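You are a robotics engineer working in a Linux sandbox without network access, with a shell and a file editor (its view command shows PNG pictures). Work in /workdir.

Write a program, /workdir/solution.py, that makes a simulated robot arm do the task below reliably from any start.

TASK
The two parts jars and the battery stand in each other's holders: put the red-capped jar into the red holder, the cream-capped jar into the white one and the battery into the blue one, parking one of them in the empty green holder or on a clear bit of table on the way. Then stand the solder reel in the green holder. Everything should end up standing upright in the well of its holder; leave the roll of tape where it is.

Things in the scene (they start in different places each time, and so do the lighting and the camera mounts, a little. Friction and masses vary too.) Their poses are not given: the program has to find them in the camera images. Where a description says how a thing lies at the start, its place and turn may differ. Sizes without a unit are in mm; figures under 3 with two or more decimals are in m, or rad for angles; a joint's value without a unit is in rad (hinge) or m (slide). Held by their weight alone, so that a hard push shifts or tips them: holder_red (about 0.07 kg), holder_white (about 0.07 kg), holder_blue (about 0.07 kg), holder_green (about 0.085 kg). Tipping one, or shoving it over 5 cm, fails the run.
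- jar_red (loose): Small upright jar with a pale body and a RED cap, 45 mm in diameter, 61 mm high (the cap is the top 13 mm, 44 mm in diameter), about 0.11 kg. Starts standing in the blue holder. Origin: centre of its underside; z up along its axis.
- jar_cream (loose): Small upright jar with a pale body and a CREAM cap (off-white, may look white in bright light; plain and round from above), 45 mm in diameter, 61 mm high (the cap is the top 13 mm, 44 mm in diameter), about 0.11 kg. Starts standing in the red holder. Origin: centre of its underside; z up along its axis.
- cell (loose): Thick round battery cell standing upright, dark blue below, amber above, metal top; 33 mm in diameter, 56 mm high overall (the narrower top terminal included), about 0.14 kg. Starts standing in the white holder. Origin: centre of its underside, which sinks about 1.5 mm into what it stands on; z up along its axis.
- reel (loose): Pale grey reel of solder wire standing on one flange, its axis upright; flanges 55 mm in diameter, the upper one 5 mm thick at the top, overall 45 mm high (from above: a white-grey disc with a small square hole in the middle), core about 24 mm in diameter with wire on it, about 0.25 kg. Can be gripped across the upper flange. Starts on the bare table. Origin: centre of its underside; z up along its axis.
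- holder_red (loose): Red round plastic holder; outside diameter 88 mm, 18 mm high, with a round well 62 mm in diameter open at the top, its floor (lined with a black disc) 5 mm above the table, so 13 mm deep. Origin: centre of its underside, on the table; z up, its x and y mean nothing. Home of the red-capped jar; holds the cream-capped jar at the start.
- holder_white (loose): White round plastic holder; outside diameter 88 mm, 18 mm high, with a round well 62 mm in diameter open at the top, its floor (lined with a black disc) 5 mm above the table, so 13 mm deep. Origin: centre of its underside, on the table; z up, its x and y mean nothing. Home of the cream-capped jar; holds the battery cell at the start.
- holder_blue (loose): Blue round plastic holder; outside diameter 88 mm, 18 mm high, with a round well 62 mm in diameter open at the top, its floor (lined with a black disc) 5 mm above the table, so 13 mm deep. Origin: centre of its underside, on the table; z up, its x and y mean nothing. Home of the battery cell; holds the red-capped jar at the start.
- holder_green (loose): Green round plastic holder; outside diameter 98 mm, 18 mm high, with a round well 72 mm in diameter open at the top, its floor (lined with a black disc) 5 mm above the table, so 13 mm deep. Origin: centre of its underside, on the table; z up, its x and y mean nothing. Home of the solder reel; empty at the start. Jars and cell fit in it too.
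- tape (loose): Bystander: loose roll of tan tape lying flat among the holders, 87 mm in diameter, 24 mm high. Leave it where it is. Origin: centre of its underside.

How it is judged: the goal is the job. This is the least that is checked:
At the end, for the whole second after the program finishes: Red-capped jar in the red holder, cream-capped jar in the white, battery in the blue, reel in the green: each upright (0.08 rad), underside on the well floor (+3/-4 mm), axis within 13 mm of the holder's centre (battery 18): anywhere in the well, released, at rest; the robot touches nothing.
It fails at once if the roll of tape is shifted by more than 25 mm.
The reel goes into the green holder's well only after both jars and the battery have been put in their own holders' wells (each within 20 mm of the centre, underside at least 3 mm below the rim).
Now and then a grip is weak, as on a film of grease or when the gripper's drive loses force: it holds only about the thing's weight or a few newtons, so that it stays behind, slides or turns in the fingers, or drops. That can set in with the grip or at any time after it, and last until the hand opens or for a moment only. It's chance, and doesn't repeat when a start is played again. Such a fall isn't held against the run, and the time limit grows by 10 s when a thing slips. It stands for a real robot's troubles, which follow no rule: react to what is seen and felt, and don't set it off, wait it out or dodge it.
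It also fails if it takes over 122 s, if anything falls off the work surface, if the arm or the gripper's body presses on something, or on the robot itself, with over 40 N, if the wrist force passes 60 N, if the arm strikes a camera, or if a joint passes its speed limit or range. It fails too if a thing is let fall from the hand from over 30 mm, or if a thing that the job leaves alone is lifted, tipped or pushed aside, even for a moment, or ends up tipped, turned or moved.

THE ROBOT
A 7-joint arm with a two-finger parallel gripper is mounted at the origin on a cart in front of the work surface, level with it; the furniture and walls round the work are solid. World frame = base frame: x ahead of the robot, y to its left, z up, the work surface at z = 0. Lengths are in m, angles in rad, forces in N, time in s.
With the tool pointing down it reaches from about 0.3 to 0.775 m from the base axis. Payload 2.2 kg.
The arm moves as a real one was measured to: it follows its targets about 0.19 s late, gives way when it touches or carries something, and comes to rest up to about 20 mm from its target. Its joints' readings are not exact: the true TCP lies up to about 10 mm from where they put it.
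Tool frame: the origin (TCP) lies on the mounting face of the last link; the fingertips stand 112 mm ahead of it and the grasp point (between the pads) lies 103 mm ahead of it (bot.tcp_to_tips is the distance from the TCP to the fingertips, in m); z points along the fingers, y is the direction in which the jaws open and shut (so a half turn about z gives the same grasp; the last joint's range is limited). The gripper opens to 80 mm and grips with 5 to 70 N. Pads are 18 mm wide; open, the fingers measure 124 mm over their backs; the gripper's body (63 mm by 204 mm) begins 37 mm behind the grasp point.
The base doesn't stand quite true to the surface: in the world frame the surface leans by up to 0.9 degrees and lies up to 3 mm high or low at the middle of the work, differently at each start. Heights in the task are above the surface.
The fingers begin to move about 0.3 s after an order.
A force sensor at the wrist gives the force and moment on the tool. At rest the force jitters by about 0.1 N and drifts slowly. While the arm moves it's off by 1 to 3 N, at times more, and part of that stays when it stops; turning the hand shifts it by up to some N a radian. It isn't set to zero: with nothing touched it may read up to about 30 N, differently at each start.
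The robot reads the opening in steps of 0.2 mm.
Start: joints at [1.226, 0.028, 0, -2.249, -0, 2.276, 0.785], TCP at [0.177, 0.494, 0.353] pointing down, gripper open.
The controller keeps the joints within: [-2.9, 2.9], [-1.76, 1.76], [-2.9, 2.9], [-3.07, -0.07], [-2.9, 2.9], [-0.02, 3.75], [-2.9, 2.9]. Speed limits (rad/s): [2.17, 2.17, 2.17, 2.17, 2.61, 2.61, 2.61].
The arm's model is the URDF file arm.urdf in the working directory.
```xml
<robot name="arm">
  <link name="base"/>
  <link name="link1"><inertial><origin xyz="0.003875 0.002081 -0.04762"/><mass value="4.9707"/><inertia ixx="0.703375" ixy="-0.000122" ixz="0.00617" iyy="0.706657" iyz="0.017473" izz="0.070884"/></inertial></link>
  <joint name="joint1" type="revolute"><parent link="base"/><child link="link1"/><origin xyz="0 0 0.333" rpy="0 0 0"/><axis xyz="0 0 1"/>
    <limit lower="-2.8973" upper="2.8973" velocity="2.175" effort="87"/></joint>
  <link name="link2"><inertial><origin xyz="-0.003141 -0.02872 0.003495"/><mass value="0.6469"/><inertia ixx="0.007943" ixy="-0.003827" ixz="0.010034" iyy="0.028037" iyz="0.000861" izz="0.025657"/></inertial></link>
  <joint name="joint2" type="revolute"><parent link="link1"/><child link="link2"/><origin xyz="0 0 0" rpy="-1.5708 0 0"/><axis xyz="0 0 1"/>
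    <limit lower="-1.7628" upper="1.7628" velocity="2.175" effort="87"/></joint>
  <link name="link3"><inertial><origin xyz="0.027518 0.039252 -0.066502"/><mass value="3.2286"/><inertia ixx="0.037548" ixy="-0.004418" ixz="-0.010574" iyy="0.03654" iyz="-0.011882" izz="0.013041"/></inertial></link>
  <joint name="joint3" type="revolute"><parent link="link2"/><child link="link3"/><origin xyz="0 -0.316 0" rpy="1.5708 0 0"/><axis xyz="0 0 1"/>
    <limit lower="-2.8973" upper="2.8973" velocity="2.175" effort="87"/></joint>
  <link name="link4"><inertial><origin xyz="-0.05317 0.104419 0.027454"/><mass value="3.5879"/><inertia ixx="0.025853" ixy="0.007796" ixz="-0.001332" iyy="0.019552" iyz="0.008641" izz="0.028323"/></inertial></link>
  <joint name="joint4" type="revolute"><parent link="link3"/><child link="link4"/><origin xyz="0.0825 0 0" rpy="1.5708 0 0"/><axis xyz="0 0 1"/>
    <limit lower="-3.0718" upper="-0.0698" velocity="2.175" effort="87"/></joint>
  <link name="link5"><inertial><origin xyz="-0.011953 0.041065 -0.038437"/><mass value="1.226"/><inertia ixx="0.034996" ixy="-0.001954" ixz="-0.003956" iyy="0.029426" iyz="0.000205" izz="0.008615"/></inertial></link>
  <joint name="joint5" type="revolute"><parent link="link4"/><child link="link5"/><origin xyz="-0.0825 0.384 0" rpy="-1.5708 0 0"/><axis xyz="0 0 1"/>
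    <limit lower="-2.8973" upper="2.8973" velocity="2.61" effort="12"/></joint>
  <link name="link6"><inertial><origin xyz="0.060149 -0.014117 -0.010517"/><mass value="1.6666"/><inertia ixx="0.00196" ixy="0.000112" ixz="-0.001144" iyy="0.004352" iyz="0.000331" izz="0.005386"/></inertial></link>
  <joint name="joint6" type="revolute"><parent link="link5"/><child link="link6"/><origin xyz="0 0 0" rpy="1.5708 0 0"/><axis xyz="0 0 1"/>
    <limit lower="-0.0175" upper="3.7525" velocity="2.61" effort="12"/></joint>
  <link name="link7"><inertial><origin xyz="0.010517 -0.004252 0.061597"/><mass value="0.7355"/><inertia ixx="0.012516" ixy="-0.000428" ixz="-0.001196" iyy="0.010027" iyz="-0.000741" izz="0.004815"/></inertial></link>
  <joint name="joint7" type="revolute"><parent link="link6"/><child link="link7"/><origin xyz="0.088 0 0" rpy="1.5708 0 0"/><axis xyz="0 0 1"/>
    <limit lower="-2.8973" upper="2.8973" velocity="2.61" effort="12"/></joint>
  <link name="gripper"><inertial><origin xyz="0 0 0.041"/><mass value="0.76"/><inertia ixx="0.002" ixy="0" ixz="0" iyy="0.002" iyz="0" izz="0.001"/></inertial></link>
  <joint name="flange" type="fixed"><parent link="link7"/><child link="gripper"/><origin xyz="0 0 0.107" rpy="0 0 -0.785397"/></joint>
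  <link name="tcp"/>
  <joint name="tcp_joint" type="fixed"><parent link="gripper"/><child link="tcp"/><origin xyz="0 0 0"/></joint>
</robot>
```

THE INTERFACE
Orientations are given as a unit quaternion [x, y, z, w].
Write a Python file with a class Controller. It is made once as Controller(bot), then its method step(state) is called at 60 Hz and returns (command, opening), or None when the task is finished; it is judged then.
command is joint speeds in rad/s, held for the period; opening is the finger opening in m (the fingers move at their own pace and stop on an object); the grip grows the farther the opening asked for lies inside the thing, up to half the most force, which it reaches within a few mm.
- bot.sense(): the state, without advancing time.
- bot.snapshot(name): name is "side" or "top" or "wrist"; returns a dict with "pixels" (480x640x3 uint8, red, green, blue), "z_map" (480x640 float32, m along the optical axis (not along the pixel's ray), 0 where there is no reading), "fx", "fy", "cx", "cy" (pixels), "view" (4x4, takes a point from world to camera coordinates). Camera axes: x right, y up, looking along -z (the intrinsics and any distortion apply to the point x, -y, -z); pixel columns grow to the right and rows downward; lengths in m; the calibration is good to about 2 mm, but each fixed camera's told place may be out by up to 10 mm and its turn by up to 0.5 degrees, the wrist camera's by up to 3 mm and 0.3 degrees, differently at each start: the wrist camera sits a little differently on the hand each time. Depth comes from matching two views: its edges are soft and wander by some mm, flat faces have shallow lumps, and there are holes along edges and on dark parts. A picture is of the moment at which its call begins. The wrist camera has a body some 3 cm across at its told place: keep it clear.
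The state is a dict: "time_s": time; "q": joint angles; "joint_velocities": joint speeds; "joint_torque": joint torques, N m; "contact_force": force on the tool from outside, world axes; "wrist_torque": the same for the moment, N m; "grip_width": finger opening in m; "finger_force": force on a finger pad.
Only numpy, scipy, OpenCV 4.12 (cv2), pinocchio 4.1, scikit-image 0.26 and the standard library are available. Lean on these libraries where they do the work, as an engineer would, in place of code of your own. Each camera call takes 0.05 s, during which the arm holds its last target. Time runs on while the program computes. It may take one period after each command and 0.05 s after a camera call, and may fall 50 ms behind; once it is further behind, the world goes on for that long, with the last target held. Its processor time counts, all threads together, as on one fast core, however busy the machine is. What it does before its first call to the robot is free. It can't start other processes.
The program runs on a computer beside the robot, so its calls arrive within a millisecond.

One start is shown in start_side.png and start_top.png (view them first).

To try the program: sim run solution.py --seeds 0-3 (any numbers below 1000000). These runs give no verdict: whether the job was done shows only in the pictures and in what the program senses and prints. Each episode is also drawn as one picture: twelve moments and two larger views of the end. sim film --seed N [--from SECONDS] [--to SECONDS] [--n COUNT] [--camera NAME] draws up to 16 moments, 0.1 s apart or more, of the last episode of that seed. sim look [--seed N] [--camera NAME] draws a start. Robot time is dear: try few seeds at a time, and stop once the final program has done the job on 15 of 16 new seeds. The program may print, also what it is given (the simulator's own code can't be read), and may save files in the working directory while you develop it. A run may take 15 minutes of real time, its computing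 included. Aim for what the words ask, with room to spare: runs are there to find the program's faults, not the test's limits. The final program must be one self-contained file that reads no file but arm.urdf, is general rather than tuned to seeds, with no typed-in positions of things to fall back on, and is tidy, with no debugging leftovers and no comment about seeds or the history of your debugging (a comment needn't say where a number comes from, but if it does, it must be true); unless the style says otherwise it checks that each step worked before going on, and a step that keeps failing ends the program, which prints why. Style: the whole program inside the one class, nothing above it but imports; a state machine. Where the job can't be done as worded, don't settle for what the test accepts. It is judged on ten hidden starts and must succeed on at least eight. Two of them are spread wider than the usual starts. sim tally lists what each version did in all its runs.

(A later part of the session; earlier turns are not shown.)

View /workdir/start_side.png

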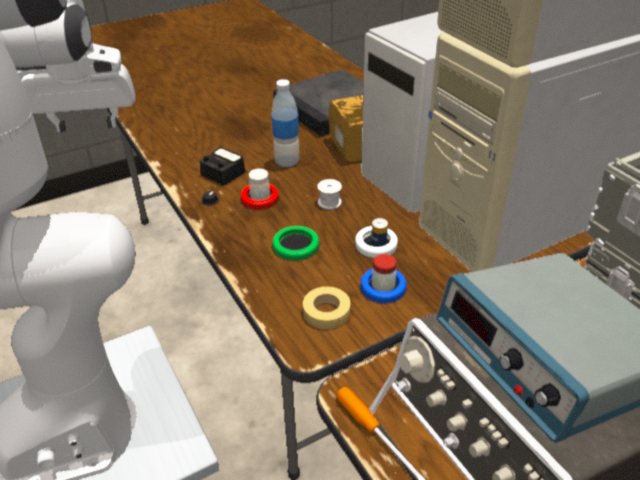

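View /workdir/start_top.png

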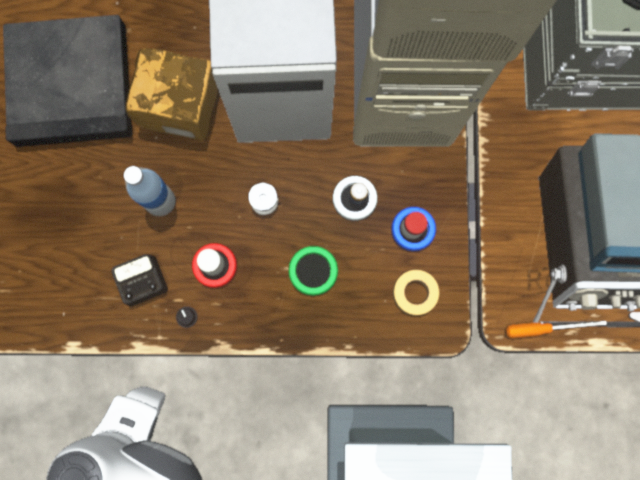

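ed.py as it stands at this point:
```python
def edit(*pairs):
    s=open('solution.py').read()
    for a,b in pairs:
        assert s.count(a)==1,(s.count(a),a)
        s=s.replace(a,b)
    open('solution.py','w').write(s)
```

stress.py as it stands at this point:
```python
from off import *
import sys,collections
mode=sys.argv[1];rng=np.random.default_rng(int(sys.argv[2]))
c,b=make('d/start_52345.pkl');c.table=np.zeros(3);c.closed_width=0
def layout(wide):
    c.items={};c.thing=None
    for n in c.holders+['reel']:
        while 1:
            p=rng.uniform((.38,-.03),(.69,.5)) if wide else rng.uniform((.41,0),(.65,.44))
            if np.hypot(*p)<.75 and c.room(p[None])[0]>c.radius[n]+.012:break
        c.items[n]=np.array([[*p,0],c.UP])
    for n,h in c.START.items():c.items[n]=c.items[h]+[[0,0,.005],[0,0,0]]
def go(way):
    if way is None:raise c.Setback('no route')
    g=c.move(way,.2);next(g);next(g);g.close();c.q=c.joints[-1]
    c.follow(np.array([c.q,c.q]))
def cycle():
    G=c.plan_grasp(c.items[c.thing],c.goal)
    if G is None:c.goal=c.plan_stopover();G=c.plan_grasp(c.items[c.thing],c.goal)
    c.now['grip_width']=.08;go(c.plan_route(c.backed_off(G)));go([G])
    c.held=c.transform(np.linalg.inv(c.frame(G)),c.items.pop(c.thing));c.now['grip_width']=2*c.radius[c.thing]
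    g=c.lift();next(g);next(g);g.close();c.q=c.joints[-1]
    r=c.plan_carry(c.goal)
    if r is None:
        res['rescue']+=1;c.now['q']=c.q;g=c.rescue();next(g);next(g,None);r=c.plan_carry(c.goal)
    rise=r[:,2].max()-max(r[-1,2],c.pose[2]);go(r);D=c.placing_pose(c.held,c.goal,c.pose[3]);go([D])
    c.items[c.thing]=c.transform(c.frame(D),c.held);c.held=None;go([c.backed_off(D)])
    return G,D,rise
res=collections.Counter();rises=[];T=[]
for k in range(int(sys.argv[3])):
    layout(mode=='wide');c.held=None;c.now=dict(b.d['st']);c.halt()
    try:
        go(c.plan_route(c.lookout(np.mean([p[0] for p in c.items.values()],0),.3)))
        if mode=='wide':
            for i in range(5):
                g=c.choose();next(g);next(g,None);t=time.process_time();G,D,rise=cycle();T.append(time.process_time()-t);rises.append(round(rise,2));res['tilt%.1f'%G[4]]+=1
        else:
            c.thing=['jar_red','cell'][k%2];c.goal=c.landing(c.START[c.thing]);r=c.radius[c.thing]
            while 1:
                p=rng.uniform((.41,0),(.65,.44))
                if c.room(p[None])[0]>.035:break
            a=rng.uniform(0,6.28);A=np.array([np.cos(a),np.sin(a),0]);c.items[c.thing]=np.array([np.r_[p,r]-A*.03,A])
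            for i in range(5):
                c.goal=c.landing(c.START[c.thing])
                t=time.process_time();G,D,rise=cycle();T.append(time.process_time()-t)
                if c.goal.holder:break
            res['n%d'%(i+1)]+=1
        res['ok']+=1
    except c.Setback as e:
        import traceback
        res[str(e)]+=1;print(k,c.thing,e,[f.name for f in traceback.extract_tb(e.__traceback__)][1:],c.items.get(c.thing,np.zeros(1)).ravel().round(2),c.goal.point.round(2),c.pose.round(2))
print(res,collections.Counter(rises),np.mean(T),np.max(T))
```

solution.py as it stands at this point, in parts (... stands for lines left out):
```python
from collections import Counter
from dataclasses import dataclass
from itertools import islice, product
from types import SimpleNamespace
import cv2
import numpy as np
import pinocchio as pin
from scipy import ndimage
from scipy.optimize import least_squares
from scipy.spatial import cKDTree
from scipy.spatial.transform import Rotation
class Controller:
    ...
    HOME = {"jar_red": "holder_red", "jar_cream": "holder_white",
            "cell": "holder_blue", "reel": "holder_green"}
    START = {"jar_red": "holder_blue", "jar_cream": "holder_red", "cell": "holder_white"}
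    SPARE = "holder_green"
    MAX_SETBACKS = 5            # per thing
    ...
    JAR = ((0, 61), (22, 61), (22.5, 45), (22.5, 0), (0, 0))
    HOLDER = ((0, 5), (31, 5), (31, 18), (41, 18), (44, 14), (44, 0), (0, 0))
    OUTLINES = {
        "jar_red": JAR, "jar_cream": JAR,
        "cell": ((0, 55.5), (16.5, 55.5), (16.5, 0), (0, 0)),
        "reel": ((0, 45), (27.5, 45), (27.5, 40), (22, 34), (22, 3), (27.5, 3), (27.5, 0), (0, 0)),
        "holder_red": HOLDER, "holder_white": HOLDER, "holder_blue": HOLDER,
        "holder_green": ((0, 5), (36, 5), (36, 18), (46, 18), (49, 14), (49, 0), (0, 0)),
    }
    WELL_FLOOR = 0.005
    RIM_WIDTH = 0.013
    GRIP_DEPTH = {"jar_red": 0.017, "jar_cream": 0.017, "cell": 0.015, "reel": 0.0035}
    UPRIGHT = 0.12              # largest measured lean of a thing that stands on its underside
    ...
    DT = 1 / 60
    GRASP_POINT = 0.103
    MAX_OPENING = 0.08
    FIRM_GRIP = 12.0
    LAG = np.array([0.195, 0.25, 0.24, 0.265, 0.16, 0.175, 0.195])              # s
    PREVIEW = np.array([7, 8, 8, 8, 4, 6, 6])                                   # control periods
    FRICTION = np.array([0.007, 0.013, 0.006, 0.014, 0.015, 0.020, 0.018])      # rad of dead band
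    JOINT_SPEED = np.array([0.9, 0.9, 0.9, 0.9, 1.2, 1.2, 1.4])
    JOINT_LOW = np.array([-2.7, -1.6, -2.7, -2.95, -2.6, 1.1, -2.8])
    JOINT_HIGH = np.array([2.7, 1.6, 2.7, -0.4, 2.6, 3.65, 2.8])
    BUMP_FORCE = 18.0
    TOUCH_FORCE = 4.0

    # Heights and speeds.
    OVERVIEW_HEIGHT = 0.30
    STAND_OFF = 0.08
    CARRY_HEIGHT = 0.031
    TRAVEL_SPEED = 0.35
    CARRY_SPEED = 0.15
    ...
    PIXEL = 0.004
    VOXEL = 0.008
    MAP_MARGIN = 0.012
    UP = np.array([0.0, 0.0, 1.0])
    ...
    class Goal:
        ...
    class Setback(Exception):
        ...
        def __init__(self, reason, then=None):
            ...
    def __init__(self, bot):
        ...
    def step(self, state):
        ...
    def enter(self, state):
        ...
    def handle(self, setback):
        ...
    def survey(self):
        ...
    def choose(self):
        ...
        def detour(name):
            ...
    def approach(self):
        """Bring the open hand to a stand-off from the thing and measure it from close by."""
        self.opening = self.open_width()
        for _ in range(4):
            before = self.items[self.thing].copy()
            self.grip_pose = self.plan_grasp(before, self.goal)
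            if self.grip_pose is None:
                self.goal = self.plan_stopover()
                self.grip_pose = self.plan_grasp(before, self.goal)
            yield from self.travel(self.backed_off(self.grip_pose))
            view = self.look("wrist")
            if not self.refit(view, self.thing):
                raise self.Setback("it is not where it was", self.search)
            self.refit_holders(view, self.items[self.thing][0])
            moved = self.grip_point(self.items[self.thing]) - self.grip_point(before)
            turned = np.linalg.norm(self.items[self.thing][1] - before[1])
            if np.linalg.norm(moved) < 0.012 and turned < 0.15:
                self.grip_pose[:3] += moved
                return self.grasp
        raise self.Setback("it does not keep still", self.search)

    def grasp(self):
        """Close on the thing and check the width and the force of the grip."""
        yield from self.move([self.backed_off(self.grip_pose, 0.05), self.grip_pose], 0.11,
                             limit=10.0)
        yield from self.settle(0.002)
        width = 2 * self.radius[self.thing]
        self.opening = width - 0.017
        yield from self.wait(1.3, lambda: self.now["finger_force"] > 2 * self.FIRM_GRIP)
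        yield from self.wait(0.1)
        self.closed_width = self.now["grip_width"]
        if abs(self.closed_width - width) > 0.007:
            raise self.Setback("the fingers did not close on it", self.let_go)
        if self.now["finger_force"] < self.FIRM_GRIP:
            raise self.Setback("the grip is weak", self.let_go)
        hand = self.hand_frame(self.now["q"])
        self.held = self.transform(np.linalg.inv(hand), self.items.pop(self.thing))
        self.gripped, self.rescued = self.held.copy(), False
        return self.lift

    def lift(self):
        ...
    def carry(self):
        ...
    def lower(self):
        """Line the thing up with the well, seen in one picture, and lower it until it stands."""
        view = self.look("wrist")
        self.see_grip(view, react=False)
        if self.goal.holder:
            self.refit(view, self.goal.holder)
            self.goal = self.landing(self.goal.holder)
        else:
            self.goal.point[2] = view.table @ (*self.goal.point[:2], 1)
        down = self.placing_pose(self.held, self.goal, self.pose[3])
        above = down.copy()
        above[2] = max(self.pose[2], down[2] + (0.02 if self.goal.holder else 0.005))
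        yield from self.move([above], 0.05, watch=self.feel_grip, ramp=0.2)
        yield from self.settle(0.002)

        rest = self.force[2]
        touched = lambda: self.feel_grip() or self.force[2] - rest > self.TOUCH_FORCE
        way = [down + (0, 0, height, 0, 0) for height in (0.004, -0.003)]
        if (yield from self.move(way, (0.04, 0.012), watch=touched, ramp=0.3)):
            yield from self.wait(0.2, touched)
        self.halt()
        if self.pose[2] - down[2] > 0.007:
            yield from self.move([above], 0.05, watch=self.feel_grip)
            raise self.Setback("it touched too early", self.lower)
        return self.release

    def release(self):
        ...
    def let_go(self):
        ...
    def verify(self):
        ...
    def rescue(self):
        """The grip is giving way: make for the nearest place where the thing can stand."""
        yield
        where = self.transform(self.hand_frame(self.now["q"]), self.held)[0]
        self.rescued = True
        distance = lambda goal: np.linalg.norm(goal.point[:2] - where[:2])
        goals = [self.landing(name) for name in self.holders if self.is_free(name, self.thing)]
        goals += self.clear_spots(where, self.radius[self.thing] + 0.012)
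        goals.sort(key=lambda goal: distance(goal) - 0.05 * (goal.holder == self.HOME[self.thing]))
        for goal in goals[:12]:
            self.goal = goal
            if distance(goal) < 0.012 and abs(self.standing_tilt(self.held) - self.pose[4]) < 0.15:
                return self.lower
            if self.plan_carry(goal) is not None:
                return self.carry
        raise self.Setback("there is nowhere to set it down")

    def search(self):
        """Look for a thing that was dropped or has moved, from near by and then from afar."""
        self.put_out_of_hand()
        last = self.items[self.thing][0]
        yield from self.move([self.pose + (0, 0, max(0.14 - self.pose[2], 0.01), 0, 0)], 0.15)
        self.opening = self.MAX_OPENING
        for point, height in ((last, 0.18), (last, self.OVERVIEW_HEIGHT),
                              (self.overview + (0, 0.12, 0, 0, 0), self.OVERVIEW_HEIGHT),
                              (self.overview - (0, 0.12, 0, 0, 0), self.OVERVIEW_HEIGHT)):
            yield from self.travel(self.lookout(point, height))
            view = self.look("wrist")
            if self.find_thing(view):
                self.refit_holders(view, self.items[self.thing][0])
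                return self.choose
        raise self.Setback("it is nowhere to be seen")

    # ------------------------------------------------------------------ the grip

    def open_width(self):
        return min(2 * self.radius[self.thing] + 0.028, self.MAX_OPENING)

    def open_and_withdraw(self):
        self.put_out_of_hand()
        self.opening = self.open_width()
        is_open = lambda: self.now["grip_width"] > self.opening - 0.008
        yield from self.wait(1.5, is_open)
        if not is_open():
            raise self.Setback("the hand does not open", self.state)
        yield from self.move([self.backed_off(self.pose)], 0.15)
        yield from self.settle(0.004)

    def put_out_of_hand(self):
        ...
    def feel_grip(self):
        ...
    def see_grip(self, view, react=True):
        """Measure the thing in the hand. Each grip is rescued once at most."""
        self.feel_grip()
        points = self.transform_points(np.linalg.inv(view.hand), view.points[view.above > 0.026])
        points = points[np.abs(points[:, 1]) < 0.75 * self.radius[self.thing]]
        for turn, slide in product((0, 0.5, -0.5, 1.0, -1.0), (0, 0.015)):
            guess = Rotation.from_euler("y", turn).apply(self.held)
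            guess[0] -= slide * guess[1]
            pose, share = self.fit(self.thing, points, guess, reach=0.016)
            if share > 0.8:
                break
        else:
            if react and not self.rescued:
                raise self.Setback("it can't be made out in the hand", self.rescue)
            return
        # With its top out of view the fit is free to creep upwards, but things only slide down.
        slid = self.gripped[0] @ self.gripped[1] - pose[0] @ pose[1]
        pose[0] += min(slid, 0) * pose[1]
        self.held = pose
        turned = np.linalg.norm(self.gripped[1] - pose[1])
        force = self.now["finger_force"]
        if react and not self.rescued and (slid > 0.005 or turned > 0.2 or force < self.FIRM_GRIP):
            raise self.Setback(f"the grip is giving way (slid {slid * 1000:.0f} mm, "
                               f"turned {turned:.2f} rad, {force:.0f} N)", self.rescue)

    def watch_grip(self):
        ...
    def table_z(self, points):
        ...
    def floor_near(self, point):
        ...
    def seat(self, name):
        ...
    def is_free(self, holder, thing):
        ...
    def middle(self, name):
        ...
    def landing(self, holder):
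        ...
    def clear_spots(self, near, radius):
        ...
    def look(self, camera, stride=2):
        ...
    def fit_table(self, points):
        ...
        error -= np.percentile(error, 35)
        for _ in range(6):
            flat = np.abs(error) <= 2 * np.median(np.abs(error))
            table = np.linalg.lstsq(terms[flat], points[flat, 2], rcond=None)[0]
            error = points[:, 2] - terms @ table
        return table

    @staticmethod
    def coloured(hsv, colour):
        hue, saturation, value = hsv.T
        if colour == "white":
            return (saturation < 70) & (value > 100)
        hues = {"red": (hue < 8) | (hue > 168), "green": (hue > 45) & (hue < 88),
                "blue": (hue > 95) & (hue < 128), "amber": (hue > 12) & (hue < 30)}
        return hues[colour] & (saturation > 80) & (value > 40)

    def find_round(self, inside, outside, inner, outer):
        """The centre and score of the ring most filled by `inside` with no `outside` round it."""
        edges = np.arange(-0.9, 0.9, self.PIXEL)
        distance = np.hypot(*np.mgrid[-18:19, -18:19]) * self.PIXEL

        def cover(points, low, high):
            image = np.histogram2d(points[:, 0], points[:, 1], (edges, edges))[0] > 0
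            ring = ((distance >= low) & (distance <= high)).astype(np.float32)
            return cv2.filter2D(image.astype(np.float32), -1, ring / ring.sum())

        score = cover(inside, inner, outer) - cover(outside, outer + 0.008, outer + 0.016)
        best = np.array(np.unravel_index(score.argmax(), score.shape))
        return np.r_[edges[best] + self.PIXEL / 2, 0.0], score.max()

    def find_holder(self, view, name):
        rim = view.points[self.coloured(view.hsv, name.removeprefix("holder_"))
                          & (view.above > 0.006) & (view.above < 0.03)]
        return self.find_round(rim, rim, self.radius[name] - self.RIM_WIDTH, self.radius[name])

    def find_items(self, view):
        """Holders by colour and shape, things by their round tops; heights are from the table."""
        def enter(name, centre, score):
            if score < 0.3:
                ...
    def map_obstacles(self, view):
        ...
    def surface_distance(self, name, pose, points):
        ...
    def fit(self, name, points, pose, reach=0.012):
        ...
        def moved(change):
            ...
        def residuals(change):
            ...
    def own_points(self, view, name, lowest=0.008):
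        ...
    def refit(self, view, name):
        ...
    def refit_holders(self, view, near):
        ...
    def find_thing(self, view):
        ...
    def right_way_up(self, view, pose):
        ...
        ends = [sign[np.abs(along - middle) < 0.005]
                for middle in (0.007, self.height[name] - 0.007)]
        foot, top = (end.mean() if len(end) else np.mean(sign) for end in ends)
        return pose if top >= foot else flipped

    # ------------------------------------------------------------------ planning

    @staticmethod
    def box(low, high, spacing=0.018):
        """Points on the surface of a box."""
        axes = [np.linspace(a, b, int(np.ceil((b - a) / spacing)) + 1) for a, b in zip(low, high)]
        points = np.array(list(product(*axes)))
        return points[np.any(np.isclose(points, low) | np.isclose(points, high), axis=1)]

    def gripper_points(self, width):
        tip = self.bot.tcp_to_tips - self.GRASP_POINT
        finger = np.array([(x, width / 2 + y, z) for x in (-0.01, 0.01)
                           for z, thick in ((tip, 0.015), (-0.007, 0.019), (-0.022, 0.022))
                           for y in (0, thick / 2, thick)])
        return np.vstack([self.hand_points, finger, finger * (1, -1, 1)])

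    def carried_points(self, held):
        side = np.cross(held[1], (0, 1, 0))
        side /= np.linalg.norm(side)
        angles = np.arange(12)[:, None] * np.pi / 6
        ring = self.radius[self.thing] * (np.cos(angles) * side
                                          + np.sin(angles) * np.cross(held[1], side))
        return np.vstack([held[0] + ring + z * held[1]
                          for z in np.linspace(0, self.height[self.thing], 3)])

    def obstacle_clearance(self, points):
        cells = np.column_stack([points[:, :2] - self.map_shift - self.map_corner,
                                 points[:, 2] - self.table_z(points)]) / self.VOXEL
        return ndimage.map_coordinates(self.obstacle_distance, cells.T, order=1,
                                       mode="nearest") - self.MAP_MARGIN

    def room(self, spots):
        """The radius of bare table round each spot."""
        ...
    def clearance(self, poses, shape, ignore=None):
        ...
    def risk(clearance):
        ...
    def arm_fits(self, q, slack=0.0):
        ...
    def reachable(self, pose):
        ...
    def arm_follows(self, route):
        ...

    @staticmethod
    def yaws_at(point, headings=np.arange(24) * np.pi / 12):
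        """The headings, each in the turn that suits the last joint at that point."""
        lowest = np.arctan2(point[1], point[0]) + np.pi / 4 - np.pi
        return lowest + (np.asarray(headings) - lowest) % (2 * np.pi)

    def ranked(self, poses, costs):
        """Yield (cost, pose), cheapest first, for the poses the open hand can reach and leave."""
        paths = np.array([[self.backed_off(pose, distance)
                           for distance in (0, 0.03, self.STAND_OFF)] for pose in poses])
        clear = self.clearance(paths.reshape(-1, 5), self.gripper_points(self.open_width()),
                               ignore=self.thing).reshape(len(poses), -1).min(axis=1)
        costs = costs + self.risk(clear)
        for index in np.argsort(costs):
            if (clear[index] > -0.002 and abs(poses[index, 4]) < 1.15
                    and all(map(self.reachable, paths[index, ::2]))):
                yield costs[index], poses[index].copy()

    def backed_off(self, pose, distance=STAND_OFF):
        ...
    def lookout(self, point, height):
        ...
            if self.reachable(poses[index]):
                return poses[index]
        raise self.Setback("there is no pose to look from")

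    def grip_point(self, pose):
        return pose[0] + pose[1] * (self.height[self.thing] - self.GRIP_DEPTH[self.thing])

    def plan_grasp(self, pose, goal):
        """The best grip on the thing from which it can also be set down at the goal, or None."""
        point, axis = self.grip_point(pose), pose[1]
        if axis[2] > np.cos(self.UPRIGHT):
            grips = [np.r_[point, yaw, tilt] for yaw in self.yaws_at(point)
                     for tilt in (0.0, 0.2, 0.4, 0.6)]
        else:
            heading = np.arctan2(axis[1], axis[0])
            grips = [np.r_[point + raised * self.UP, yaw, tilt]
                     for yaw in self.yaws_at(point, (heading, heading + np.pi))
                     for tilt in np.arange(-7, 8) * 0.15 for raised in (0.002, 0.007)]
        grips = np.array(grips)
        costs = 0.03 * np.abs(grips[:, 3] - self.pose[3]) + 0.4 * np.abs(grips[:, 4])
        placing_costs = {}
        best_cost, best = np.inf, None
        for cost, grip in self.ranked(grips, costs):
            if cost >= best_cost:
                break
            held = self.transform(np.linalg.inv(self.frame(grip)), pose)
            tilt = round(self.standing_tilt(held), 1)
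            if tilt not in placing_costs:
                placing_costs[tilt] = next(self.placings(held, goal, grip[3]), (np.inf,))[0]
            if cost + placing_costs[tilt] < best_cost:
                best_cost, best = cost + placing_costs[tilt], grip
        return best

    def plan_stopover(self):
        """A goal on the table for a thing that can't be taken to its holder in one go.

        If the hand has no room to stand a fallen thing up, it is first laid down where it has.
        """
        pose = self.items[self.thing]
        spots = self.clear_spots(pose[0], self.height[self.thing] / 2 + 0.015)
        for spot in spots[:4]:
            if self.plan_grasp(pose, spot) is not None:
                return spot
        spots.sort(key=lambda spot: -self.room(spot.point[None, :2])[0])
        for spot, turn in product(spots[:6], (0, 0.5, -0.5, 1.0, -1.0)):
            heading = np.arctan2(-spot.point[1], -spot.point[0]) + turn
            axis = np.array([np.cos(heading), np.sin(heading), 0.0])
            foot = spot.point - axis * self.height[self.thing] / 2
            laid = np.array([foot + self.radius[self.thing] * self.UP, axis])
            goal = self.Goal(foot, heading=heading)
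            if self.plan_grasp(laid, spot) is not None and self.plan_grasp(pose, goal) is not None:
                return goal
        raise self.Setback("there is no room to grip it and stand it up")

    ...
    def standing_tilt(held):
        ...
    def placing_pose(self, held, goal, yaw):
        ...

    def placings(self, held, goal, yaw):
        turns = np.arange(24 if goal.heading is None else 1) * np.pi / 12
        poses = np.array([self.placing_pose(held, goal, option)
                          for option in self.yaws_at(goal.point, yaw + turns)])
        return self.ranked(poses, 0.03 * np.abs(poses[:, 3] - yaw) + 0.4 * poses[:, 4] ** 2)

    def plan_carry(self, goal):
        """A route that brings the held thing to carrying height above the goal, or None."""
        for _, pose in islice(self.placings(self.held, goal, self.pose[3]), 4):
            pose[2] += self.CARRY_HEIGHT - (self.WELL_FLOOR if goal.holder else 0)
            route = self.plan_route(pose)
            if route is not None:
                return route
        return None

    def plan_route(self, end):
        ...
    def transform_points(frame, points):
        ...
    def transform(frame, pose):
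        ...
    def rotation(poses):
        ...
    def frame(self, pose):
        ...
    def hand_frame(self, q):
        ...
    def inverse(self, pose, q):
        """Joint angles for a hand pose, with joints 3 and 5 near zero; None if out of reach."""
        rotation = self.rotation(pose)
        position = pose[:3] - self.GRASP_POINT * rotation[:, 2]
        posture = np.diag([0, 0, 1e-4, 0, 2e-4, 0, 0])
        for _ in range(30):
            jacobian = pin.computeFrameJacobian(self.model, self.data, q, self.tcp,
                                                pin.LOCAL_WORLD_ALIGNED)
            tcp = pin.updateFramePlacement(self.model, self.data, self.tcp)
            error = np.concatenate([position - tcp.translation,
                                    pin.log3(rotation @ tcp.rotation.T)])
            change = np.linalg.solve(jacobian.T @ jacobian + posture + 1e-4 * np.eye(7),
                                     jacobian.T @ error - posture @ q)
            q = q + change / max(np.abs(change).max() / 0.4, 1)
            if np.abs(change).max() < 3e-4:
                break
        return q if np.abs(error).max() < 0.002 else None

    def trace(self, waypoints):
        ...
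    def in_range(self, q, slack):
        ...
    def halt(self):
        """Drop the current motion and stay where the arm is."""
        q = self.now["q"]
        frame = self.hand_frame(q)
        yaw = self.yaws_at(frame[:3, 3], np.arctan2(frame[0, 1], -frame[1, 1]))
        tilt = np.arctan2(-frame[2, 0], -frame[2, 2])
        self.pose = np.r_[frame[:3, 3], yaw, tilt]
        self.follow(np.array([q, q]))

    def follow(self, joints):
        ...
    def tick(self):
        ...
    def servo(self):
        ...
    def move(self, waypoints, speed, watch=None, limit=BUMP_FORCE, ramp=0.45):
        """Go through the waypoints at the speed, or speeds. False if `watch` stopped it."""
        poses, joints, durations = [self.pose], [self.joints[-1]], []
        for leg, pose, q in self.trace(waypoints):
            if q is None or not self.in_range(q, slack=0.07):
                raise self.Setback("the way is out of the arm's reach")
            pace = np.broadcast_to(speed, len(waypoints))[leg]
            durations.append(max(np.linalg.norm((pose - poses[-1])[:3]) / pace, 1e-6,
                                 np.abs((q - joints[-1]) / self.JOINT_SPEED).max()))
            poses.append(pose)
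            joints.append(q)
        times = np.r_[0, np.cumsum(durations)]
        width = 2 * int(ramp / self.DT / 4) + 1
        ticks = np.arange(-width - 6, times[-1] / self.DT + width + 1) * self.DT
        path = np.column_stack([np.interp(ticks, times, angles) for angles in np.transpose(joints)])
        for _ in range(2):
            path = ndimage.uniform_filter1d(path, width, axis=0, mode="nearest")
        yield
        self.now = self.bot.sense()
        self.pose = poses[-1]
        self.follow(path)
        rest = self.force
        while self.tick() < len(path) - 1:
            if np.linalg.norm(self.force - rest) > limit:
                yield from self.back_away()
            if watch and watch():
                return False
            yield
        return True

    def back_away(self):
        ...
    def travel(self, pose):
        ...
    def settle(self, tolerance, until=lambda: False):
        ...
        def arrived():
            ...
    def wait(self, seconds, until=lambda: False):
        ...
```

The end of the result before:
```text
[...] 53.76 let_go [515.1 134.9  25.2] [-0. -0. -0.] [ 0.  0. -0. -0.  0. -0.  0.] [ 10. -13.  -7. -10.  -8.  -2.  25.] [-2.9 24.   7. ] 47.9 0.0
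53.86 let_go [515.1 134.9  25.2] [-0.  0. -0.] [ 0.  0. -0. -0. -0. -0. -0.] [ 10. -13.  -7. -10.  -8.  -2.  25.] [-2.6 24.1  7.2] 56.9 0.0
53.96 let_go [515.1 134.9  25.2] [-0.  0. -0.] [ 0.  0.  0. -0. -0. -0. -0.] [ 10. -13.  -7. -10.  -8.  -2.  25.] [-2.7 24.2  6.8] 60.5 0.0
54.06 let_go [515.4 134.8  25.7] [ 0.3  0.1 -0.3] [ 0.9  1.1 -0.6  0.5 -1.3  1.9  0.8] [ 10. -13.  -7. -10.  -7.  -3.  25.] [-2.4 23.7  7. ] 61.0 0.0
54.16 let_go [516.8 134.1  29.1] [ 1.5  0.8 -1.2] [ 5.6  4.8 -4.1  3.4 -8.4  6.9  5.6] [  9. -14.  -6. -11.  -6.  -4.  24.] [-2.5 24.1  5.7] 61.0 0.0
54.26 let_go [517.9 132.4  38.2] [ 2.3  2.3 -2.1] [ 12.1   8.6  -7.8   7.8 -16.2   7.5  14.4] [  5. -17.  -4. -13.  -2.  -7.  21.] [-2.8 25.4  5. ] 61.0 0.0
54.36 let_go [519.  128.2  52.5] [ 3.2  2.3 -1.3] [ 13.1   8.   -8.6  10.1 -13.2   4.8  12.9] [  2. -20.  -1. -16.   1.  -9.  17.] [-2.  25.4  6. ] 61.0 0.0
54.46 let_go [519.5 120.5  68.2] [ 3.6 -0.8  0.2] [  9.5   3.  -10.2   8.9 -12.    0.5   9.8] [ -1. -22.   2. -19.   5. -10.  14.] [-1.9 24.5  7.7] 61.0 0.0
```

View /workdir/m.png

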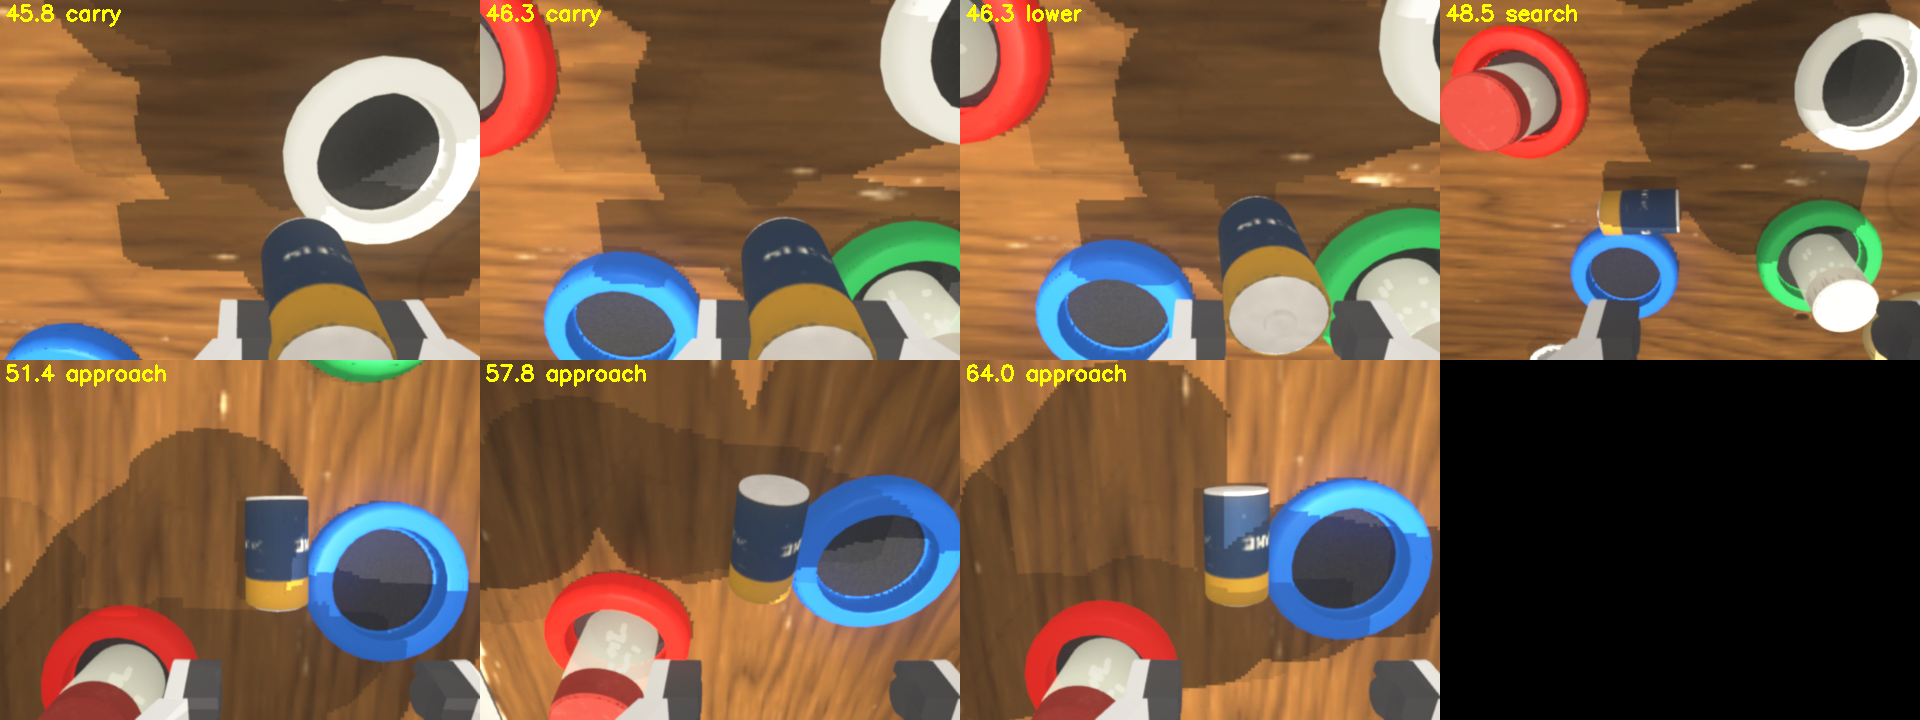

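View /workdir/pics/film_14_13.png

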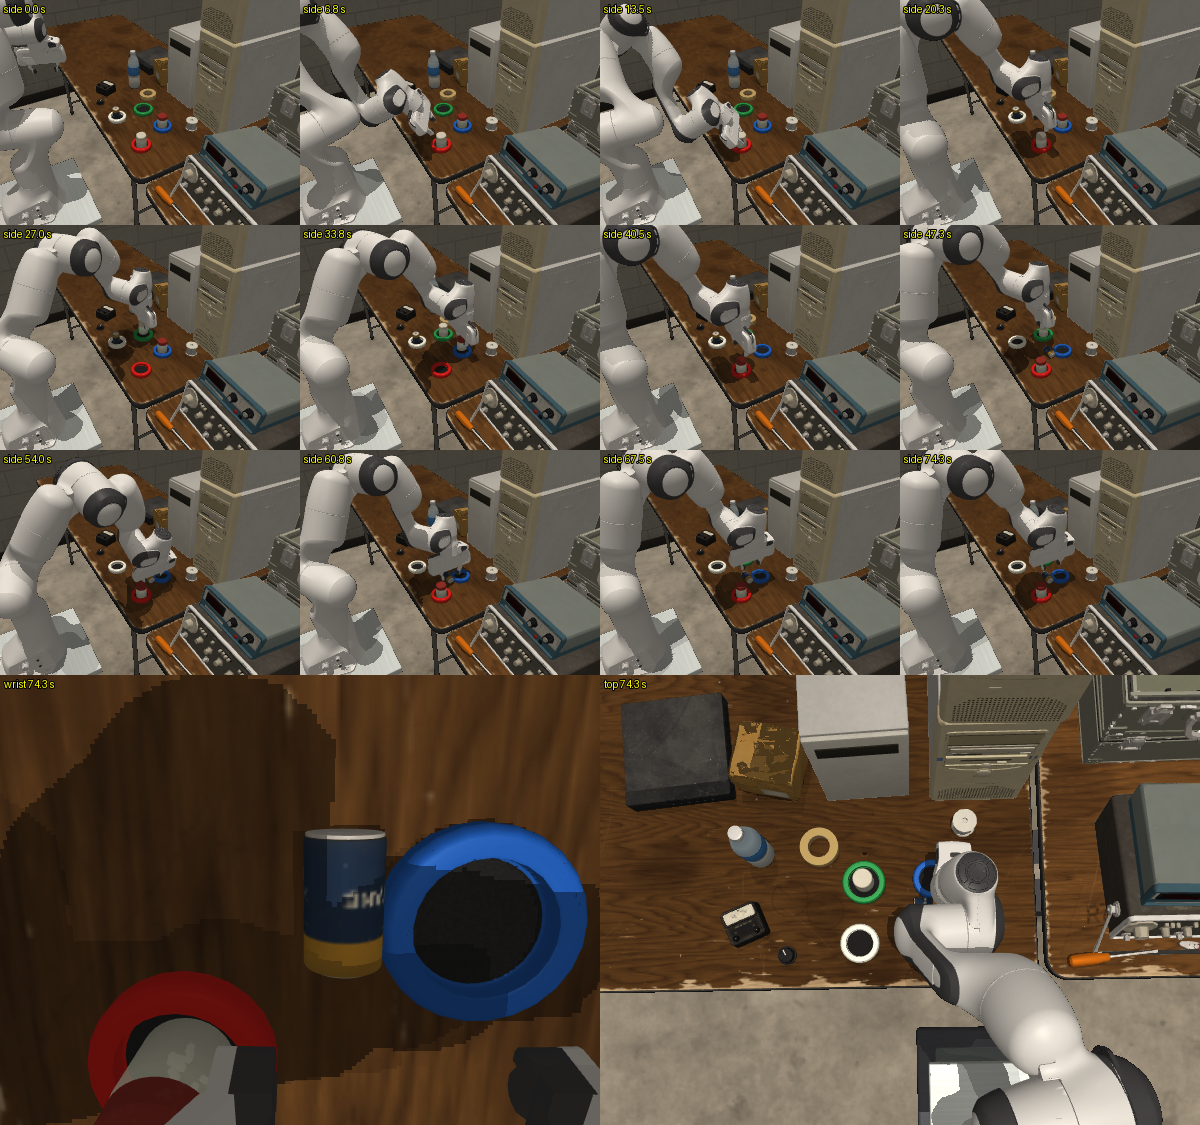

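```bash
cd /workdir; python - <<'E'
from ed import edit
s=open('solution.py').read()
def between(a,b):
    i=s.index(a);return s[i:s.index(b,i)]
edit(("0, 1e-4, 0, 2e-4, 0","0, 2e-4, 0, 1e-4, 0"),
("[-2.7, -1.6, -2.7,","[-2.7, -1.6, -0.8,"),("[2.7, 1.6, 2.7,","[2.7, 1.6, 0.8,"),
# grip width
(between("    def open_width(self):","    def open_and_withdraw"),'''    @staticmethod
    def by_the_ends(held):
        """Whether the pads are on the thing's two ends rather than on its side."""
        return abs(held[1, 1]) > 0.7

    def width(self, held):
        return self.height[self.thing] if self.by_the_ends(held) else 2 * self.radius[self.thing]

    def open_width(self, held):
        return min(self.width(held) + 0.028, self.MAX_OPENING)

    def in_hand(self, hand_pose, pose):
        return self.transform(np.linalg.inv(self.frame(hand_pose)), pose)

'''),
("""        self.opening = self.open_width()
        is_open""","""        self.opening = self.open_width(self.gripped)
        is_open"""),
("""        self.opening = self.open_width()
        for _ in range(4):""","""        for _ in range(4):"""),
("""            yield from self.travel(self.backed_off(self.grip_pose))
""","""            self.gripped = self.in_hand(self.grip_pose, before)
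            self.opening = self.open_width(self.gripped)
            yield from self.travel(self.backed_off(self.grip_pose))
"""),
("        width = 2 * self.radius[self.thing]\n","        width = self.width(self.gripped)\n"),
("""        self.feel_grip()
        points = self.transform_points(np.linalg.inv(view.hand), view.points[view.above > 0.026])""","""        self.feel_grip()
        if self.by_the_ends(self.held):
            return
        points = self.transform_points(np.linalg.inv(view.hand), view.points[view.above > 0.026])"""),
(between("    def gripper_points(","        angles = np.arange(12)"),'''    def gripper_points(self, *widths):
        """Points on the hand, with its fingers at each of the widths."""
        tip = self.bot.tcp_to_tips - self.GRASP_POINT
        finger = np.array([(x, width / 2 + y, z) for width in widths for x in (-0.01, 0.01)
                           for z, thick in ((tip, 0.015), (-0.007, 0.019), (-0.022, 0.022))
                           for y in (0, thick / 2, thick)])
        return np.vstack([self.hand_points, finger, finger * (1, -1, 1)])

    def carried_points(self, held):
        side = np.cross(held[1], (1, 0, 0) if self.by_the_ends(held) else (0, 1, 0))
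        side /= np.linalg.norm(side)
'''),
("def ranked(self, poses, costs):","def ranked(self, poses, costs, held):"),
('''for the poses the open hand can reach and leave."""''','''for the poses with room to grip and let go."""'''),
("""        clear = self.clearance(paths.reshape(-1, 5), self.gripper_points(self.open_width()),
                               ignore=self.thing).reshape(len(poses), -1).min(axis=1)
""","""        shape = self.gripper_points(self.width(held), self.open_width(held))
        clear = self.clearance(paths.reshape(-1, 5), shape, ignore=self.thing)
        clear = clear.reshape(len(poses), -1).min(axis=1)
"""),
(between("    def plan_grasp(","    def plan_stopover"),'''    def plan_grasp(self, pose, goal):
        """The best grip on the thing from which it can also be set down at the goal, or None."""
        point, axis = self.grip_point(pose), pose[1]
        heading = np.arctan2(axis[1], axis[0])
        if axis[2] > np.cos(self.UPRIGHT):
            kinds = [(point, self.yaws_at(point), (0.0, 0.2, 0.4, 0.6))]
        else:
            kinds = [(point, self.yaws_at(point, (heading, heading + np.pi)),
                      np.arange(-7, 8) * 0.15)]
        if goal.heading is not None and abs(axis[2]) < self.UPRIGHT:
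            point = pose[0] + axis * self.height[self.thing] / 2 + 0.008 * self.UP
            kinds.append((point, self.yaws_at(point, (heading + np.pi / 2, heading - np.pi / 2)),
                          (0.0, 0.3, -0.3)))

        best_cost, best = np.inf, None
        for point, yaws, tilts in kinds:
            grips = np.array([np.r_[point, angles] for angles in product(yaws, tilts)])
            costs = 0.03 * np.abs(grips[:, 3] - self.pose[3]) + 0.4 * np.abs(grips[:, 4])
            placing_costs = {}
            for cost, grip in self.ranked(grips, costs, self.in_hand(grips[0], pose)):
                if cost >= best_cost:
                    break
                held = self.in_hand(grip, pose)
                tilt = round(self.standing_tilt(held), 1)
                if tilt not in placing_costs:
                    placing_costs[tilt] = next(self.placings(held, goal, grip[3]), (np.inf,))[0]
                if cost + placing_costs[tilt] < best_cost:
                    best_cost, best = cost + placing_costs[tilt], grip
        return best

'''),
(between("    @staticmethod\n    def standing_tilt","    def plan_carry"),'''    @staticmethod
    def standing_tilt(held):
        return np.arctan2(-held[1, 0], -held[1, 2])

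    def placing_pose(self, held, goal, yaw):
        """The hand pose in which the held thing rests at the goal."""
        pose, foot = np.array([0, 0, 0, yaw, self.standing_tilt(held)]), goal.point
        if goal.heading is not None:
            pose[4] = 0 if self.by_the_ends(held) else pose[4] - np.copysign(np.pi / 2, pose[4])
            axis = self.rotation(pose) @ held[1]
            pose[3] = self.yaws_at(foot, yaw + goal.heading - np.arctan2(axis[1], axis[0]))
            foot = foot + self.radius[self.thing] * self.UP
        pose[:3] = foot - self.rotation(pose) @ held[0]
        return pose

    def placings(self, held, goal, yaw):
        """Yield (cost, hand pose) for the ways to set the thing down, cheapest first."""
        if goal.heading is None and self.by_the_ends(held):
            return
        turns = np.arange(24 if goal.heading is None else 1) * np.pi / 12
        poses = np.array([self.placing_pose(held, goal, option)
                          for option in self.yaws_at(goal.point, yaw + turns)])
        costs = 0.03 * np.abs(poses[:, 3] - yaw) + 0.4 * poses[:, 4] ** 2
        yield from self.ranked(poses, costs, held)

'''),
(between("        where = self.transform(self.hand_frame","    def search"),'''        where, axis = self.transform(self.frame(self.pose), self.held)
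        self.rescued = True
        distance = lambda goal: np.linalg.norm(goal.point[:2] - where[:2])
        spots = self.clear_spots(where, self.radius[self.thing] + 0.012)[:8]
        goals = [self.landing(name) for name in self.holders if self.is_free(name, self.thing)]
        goals = sorted(goals + spots, key=lambda goal: distance(goal)
                       - 0.05 * (goal.holder == self.HOME[self.thing]))
        if axis[2] < 0.5:
            goals += [self.Goal(spot.point, heading=np.arctan2(axis[1], axis[0])) for spot in spots]
        for goal in goals:
            self.goal = goal
            if distance(goal) < 0.012 and axis[2] > np.cos(self.UPRIGHT):
                return self.lower
            if self.plan_carry(goal) is not None:
                return self.carry
        raise self.Setback("there is nowhere to set it down")

'''),
(between('        """Drop the current motion','        yaw = self.yaws_at(frame'),'''        """Drop the current motion and coast to a stop."""
        coasting = 0.1 * (1 - np.exp(-np.arange(20) * self.DT / 0.1))
        path = self.now["q"] + np.outer(coasting, self.now["joint_velocities"])
        frame = self.hand_frame(path[-1])
'''),
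("        self.follow(np.array([q, q]))\n","        self.follow(path)\n"),
("""            path = ndimage.uniform_filter1d(path, width, axis=0, mode="nearest")
        yield
""","""            path = ndimage.uniform_filter1d(path, width, axis=0, mode="nearest")
        yield
        yield from self.wait(0.4, lambda: self.tick() == len(self.joints) - 1)
"""),
("""        if self.goal.holder:
            self.refit(view, self.goal.holder)""","""        if self.goal.holder:
            self.refit(view, self.goal.holder)"""),
)
s=open('stress.py').read()
s=s.replace("if c.room(p[None])[0]>.035:break\n            a=rng.uniform(0,6.28);A=np.array([np.cos(a),np.sin(a),0]);","a=rng.uniform(0,6.28);A=np.array([np.cos(a),np.sin(a),0])\n                m=c.room(p+np.outer([-.025,0,.025],A[:2])).min()\n                if r<m<r+(.006 if mode=='touch' else 1):break\n            ")
s=s.replace("c.now['grip_width']=2*c.radius[c.thing]","c.now['grip_width']=c.width(c.held)")
open('stress.py','w').write(s)
E
export OMP_NUM_THREADS=1; python stress.py wide 1 80 > w.txt 2>&1 & python stress.py touch 0 60 > t.txt 2>&1 & python stress.py lying 0 80 > l.txt 2>&1; wait; cat w.txt l.txt t.txt
```

```text
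23 reel the way is out of the arm's reach ['cycle', 'go', 'move'] [ 0.51  0.43  0.   -0.   -0.    1.  ] [0.51 0.43 0.  ] [0.18 0.49 0.25 1.23 0.  ]
Counter({'tilt0.0': 365, 'ok': 79, 'tilt0.2': 30, 'tilt0.4': 4, "the way is out of the arm's reach": 1}) Counter({np.float64(0.0): 397, np.float64(0.02): 2}) 0.10252002336591468 0.30860437900000015
1 cell the way is out of the arm's reach ['cycle', 'go', 'move'] [0.] [0.62 0.41 0.  ] [0.18 0.49 0.25 1.23 0.  ]
3 cell the way is out of the arm's reach ['cycle', 'go', 'move'] [ 0.46 -0.02  0.02 -0.91 -0.41  0.  ] [0.47 0.35 0.  ] [0.18 0.49 0.25 1.23 0.  ]
4 jar_red the way is out of the arm's reach ['cycle', 'go', 'move'] [0.] [0.51 0.4  0.  ] [0.18 0.49 0.25 1.23 0.  ]
6 jar_red there is no room to grip it and stand it up ['cycle', 'plan_stopover'] [ 0.62  0.09  0.02  0.97 -0.23  0.  ] [0.43 0.32 0.  ] [0.18 0.49 0.25 1.23 0.  ]
8 jar_red the way is out of the arm's reach ['cycle', 'go', 'move'] [ 0.64  0.22  0.    0.   -0.    1.  ] [0.64 0.22 0.  ] [0.18 0.49 0.25 1.23 0.  ]
13 cell the way is out of the arm's reach ['cycle', 'go', 'move'] [ 0.43  0.    0.02 -0.58 -0.82  0.  ] [0.53 0.2  0.  ] [0.18 0.49 0.25 1.23 0.  ]
29 cell the way is out of the arm's reach ['cycle', 'go', 'move'] [0.] [0.48 0.43 0.  ] [0.18 0.49 0.25 1.23 0.  ]
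31 cell the way is out of the arm's reach ['cycle', 'go', 'move'] [ 0.41  0.37  0.02 -0.35 -0.94  0.  ] [0.41 0.37 0.  ] [0.18 0.49 0.25 1.23 0.  ]
34 jar_red the way is out of the arm's reach ['cycle', 'go', 'move'] [0.] [0.61 0.3  0.  ] [0.18 0.49 0.25 1.23 0.  ]
38 jar_red the way is out of the arm's reach ['cycle', 'go', 'move'] [0.] [0.46 0.41 0.  ] [0.18 0.49 0.25 1.23 0.  ]
40 jar_red the way is out of the arm's reach ['cycle', 'go', 'move'] [ 0.44  0.09  0.    0.   -0.    1.  ] [0.44 0.09 0.  ] [0.18 0.49 0.25 1.23 0.  ]
41 cell there is no room to grip it and stand it up ['cycle', 'plan_stopover'] [ 0.67  0.29  0.02 -0.53  0.85  0.  ] [0.52 0.18 0.  ] [0.18 0.49 0.25 1.23 0.  ]
48 jar_red the way is out of the arm's reach ['cycle', 'go', 'move'] [ 0.45  0.06  0.   -0.    0.    1.  ] [0.45 0.06 0.  ] [0.18 0.49 0.25 1.23 0.  ]
50 jar_red the way is out of the arm's reach ['cycle', 'go', 'move'] [ 0.46  0.4   0.    0.   -0.    1.  ] [0.46 0.4  0.  ] [0.18 0.49 0.25 1.23 0.  ]
52 jar_red the way is out of the arm's reach ['cycle', 'go', 'move'] [ 0.41  0.03  0.02 -0.54 -0.84 -0.  ] [0.53 0.07 0.  ] [0.18 0.49 0.25 1.23 0.  ]
55 cell the way is out of the arm's reach ['cycle', 'go', 'move'] [ 0.46  0.02  0.02 -0.87 -0.5   0.  ] [0.41 0.34 0.  ] [0.18 0.49 0.25 1.23 0.  ]
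58 jar_red the way is out of the arm's reach ['cycle', 'go', 'move'] [ 0.43  0.06  0.02 -0.47 -0.88  0.  ] [0.6  0.33 0.  ] [0.18 0.49 0.25 1.23 0.  ]
61 cell there is no room to grip it and stand it up ['cycle', 'plan_stopover'] [ 0.51  0.22  0.02 -0.91 -0.42  0.  ] [0.5 0.1 0. ] [0.18 0.49 0.25 1.23 0.  ]
64 jar_red the way is out of the arm's reach ['cycle', 'go', 'move'] [0.] [0.57 0.38 0.  ] [0.18 0.49 0.25 1.23 0.  ]
66 jar_red there is no room to grip it and stand it up ['cycle', 'plan_stopover'] [ 0.68  0.23  0.02 -0.93  0.37  0.  ] [0.58 0.2  0.  ] [0.18 0.49 0.25 1.23 0.  ]
67 cell the way is out of the arm's reach ['cycle', 'go', 'move'] [ 0.42  0.02  0.    0.   -0.    1.  ] [0.42 0.02 0.  ] [0.18 0.49 0.25 1.23 0.  ]
68 jar_red the way is out of the arm's reach ['cycle', 'go', 'move'] [0.] [0.57 0.4  0.  ] [0.18 0.49 0.25 1.23 0.  ]
69 cell the way is out of the arm's reach ['cycle', 'go', 'move'] [0.] [0.51 0.4  0.  ] [0.18 0.49 0.25 1.23 0.  ]
72 jar_red the way is out of the arm's reach ['cycle', 'go', 'move'] [0.] [0.5  0.39 0.  ] [0.18 0.49 0.25 1.23 0.  ]
74 jar_red the way is out of the arm's reach ['cycle', 'go', 'move'] [ 0.45  0.04  0.   -0.    0.    1.  ] [0.45 0.04 0.  ] [0.18 0.49 0.25 1.23 0.  ]
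75 cell the way is out of the arm's reach ['cycle', 'go', 'move'] [ 0.41  0.2   0.02 -0.61 -0.8  -0.  ] [0.49 0.16 0.  ] [0.18 0.49 0.25 1.23 0.  ]
76 jar_red there is no room to grip it and stand it up ['cycle', 'plan_stopover'] [ 0.66  0.39  0.02 -0.84  0.53  0.  ] [0.41 0.06 0.  ] [0.18 0.49 0.25 1.23 0.  ]
77 cell the way is out of the arm's reach ['cycle', 'go', 'move'] [ 0.42  0.01  0.02 -0.56 -0.83  0.  ] [0.56 0.16 0.  ] [0.18 0.49 0.25 1.23 0.  ]
78 jar_red the way is out of the arm's reach ['cycle', 'go', 'move'] [0.] [0.49 0.43 0.  ] [0.18 0.49 0.25 1.23 0.  ]
79 cell the way is out of the arm's reach ['cycle', 'go', 'move'] [ 0.47  0.05  0.02 -0.84 -0.54  0.  ] [0.58 0.15 0.  ] [0.18 0.49 0.25 1.23 0.  ]
Counter({'ok': 50, 'n2': 35, "the way is out of the arm's reach": 25, 'n1': 11, 'there is no room to grip it and stand it up': 5, 'n3': 4}) Counter() 0.6326414647567563 2.007945262
1 cell the way is out of the arm's reach ['cycle', 'go', 'move'] [0.] [0.46 0.41 0.  ] [0.18 0.49 0.25 1.23 0.  ]
2 jar_red the way is out of the arm's reach ['cycle', 'go', 'move'] [0.] [0.51 0.4  0.  ] [0.18 0.49 0.25 1.23 0.  ]
3 cell there is no room to grip it and stand it up ['cycle', 'plan_stopover'] [ 0.62  0.4   0.02 -0.99  0.15  0.  ] [0.44 0.29 0.  ] [0.18 0.49 0.25 1.23 0.  ]
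12 jar_red the way is out of the arm's reach ['cycle', 'go', 'move'] [ 0.44  0.06  0.   -0.    0.    1.  ] [0.44 0.06 0.  ] [0.18 0.49 0.25 1.23 0.  ]
14 jar_red the way is out of the arm's reach ['cycle', 'go', 'move'] [0.] [0.5 0.4 0. ] [0.18 0.49 0.25 1.23 0.  ]
17 cell the way is out of the arm's reach ['cycle', 'go', 'move'] [ 0.47  0.05  0.02 -0.83 -0.55  0.  ] [0.47 0.05 0.  ] [0.18 0.49 0.25 1.23 0.  ]
21 cell there is no room to grip it and stand it up ['cycle', 'plan_stopover'] [ 0.61  0.1   0.02  0.79 -0.62  0.  ] [0.48 0.32 0.  ] [0.18 0.49 0.25 1.23 0.  ]
23 cell the way is out of the arm's reach ['cycle', 'go', 'move'] [ 0.36  0.34  0.   -0.    0.    1.  ] [0.36 0.34 0.  ] [0.18 0.49 0.25 1.23 0.  ]
27 cell the way is out of the arm's reach ['cycle', 'go', 'move'] [ 0.43  0.04  0.   -0.    0.    1.  ] [0.43 0.04 0.  ] [0.18 0.49 0.25 1.23 0.  ]
29 cell the way is out of the arm's reach ['cycle', 'go', 'move'] [0.] [0.35 0.46 0.  ] [0.18 0.49 0.25 1.23 0.  ]
32 jar_red there is no room to grip it and stand it up ['cycle', 'plan_stopover'] [ 0.68  0.23  0.02 -0.93  0.37  0.  ] [0.58 0.2  0.  ] [0.18 0.49 0.25 1.23 0.  ]
33 cell the way is out of the arm's reach ['cycle', 'go', 'move'] [ 0.42  0.02  0.   -0.    0.    1.  ] [0.42 0.02 0.  ] [0.18 0.49 0.25 1.23 0.  ]
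34 jar_red the way is out of the arm's reach ['cycle', 'go', 'move'] [ 0.39  0.04  0.02 -0.52 -0.86 -0.  ] [0.62 0.14 0.  ] [0.18 0.49 0.25 1.23 0.  ]
36 jar_red the way is out of the arm's reach ['cycle', 'go', 'move'] [0.] [0.47 0.43 0.  ] [0.18 0.49 0.25 1.23 0.  ]
40 jar_red the way is out of the arm's reach ['cycle', 'go', 'move'] [0.] [0.35 0.44 0.  ] [0.18 0.49 0.25 1.23 0.  ]
42 jar_red the way is out of the arm's reach ['cycle', 'go', 'move'] [ 0.45  0.01  0.02 -0.57 -0.82  0.  ] [0.54 0.07 0.  ] [0.18 0.49 0.25 1.23 0.  ]
45 cell the way is out of the arm's reach ['cycle', 'go', 'move'] [ 0.42  0.16  0.02 -0.67 -0.74  0.  ] [0.56 0.12 0.  ] [0.18 0.49 0.25 1.23 0.  ]
46 jar_red there is no room to grip it and stand it up ['cycle', 'plan_stopover'] [ 0.68  0.17  0.02 -1.    0.    0.  ] [0.48 0.01 0.  ] [0.18 0.49 0.25 1.23 0.  ]
49 cell the way is out of the arm's reach ['cycle', 'go', 'move'] [ 0.47  0.04  0.02 -0.85 -0.53  0.  ] [0.47 0.04 0.  ] [0.18 0.49 0.25 1.23 0.  ]
53 cell the way is out of the arm's reach ['cycle', 'go', 'move'] [ 0.44  0.03  0.02 -0.53 -0.85  0.  ] [0.51 0.11 0.  ] [0.18 0.49 0.25 1.23 0.  ]
57 cell the way is out of the arm's reach ['cycle', 'go', 'move'] [ 0.4   0.05  0.02 -0.48 -0.87  0.  ] [0.49 0.11 0.  ] [0.18 0.49 0.25 1.23 0.  ]
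59 cell the way is out of the arm's reach ['cycle', 'go', 'move'] [0.] [0.35 0.46 0.  ] [0.18 0.49 0.25 1.23 0.  ]
Counter({'ok': 38, 'n2': 21, "the way is out of the arm's reach": 18, 'n3': 9, 'n1': 8, 'there is no room to grip it and stand it up': 4, 'rescue': 3}) Counter() 0.5343655154623652 2.2173714329999967
```

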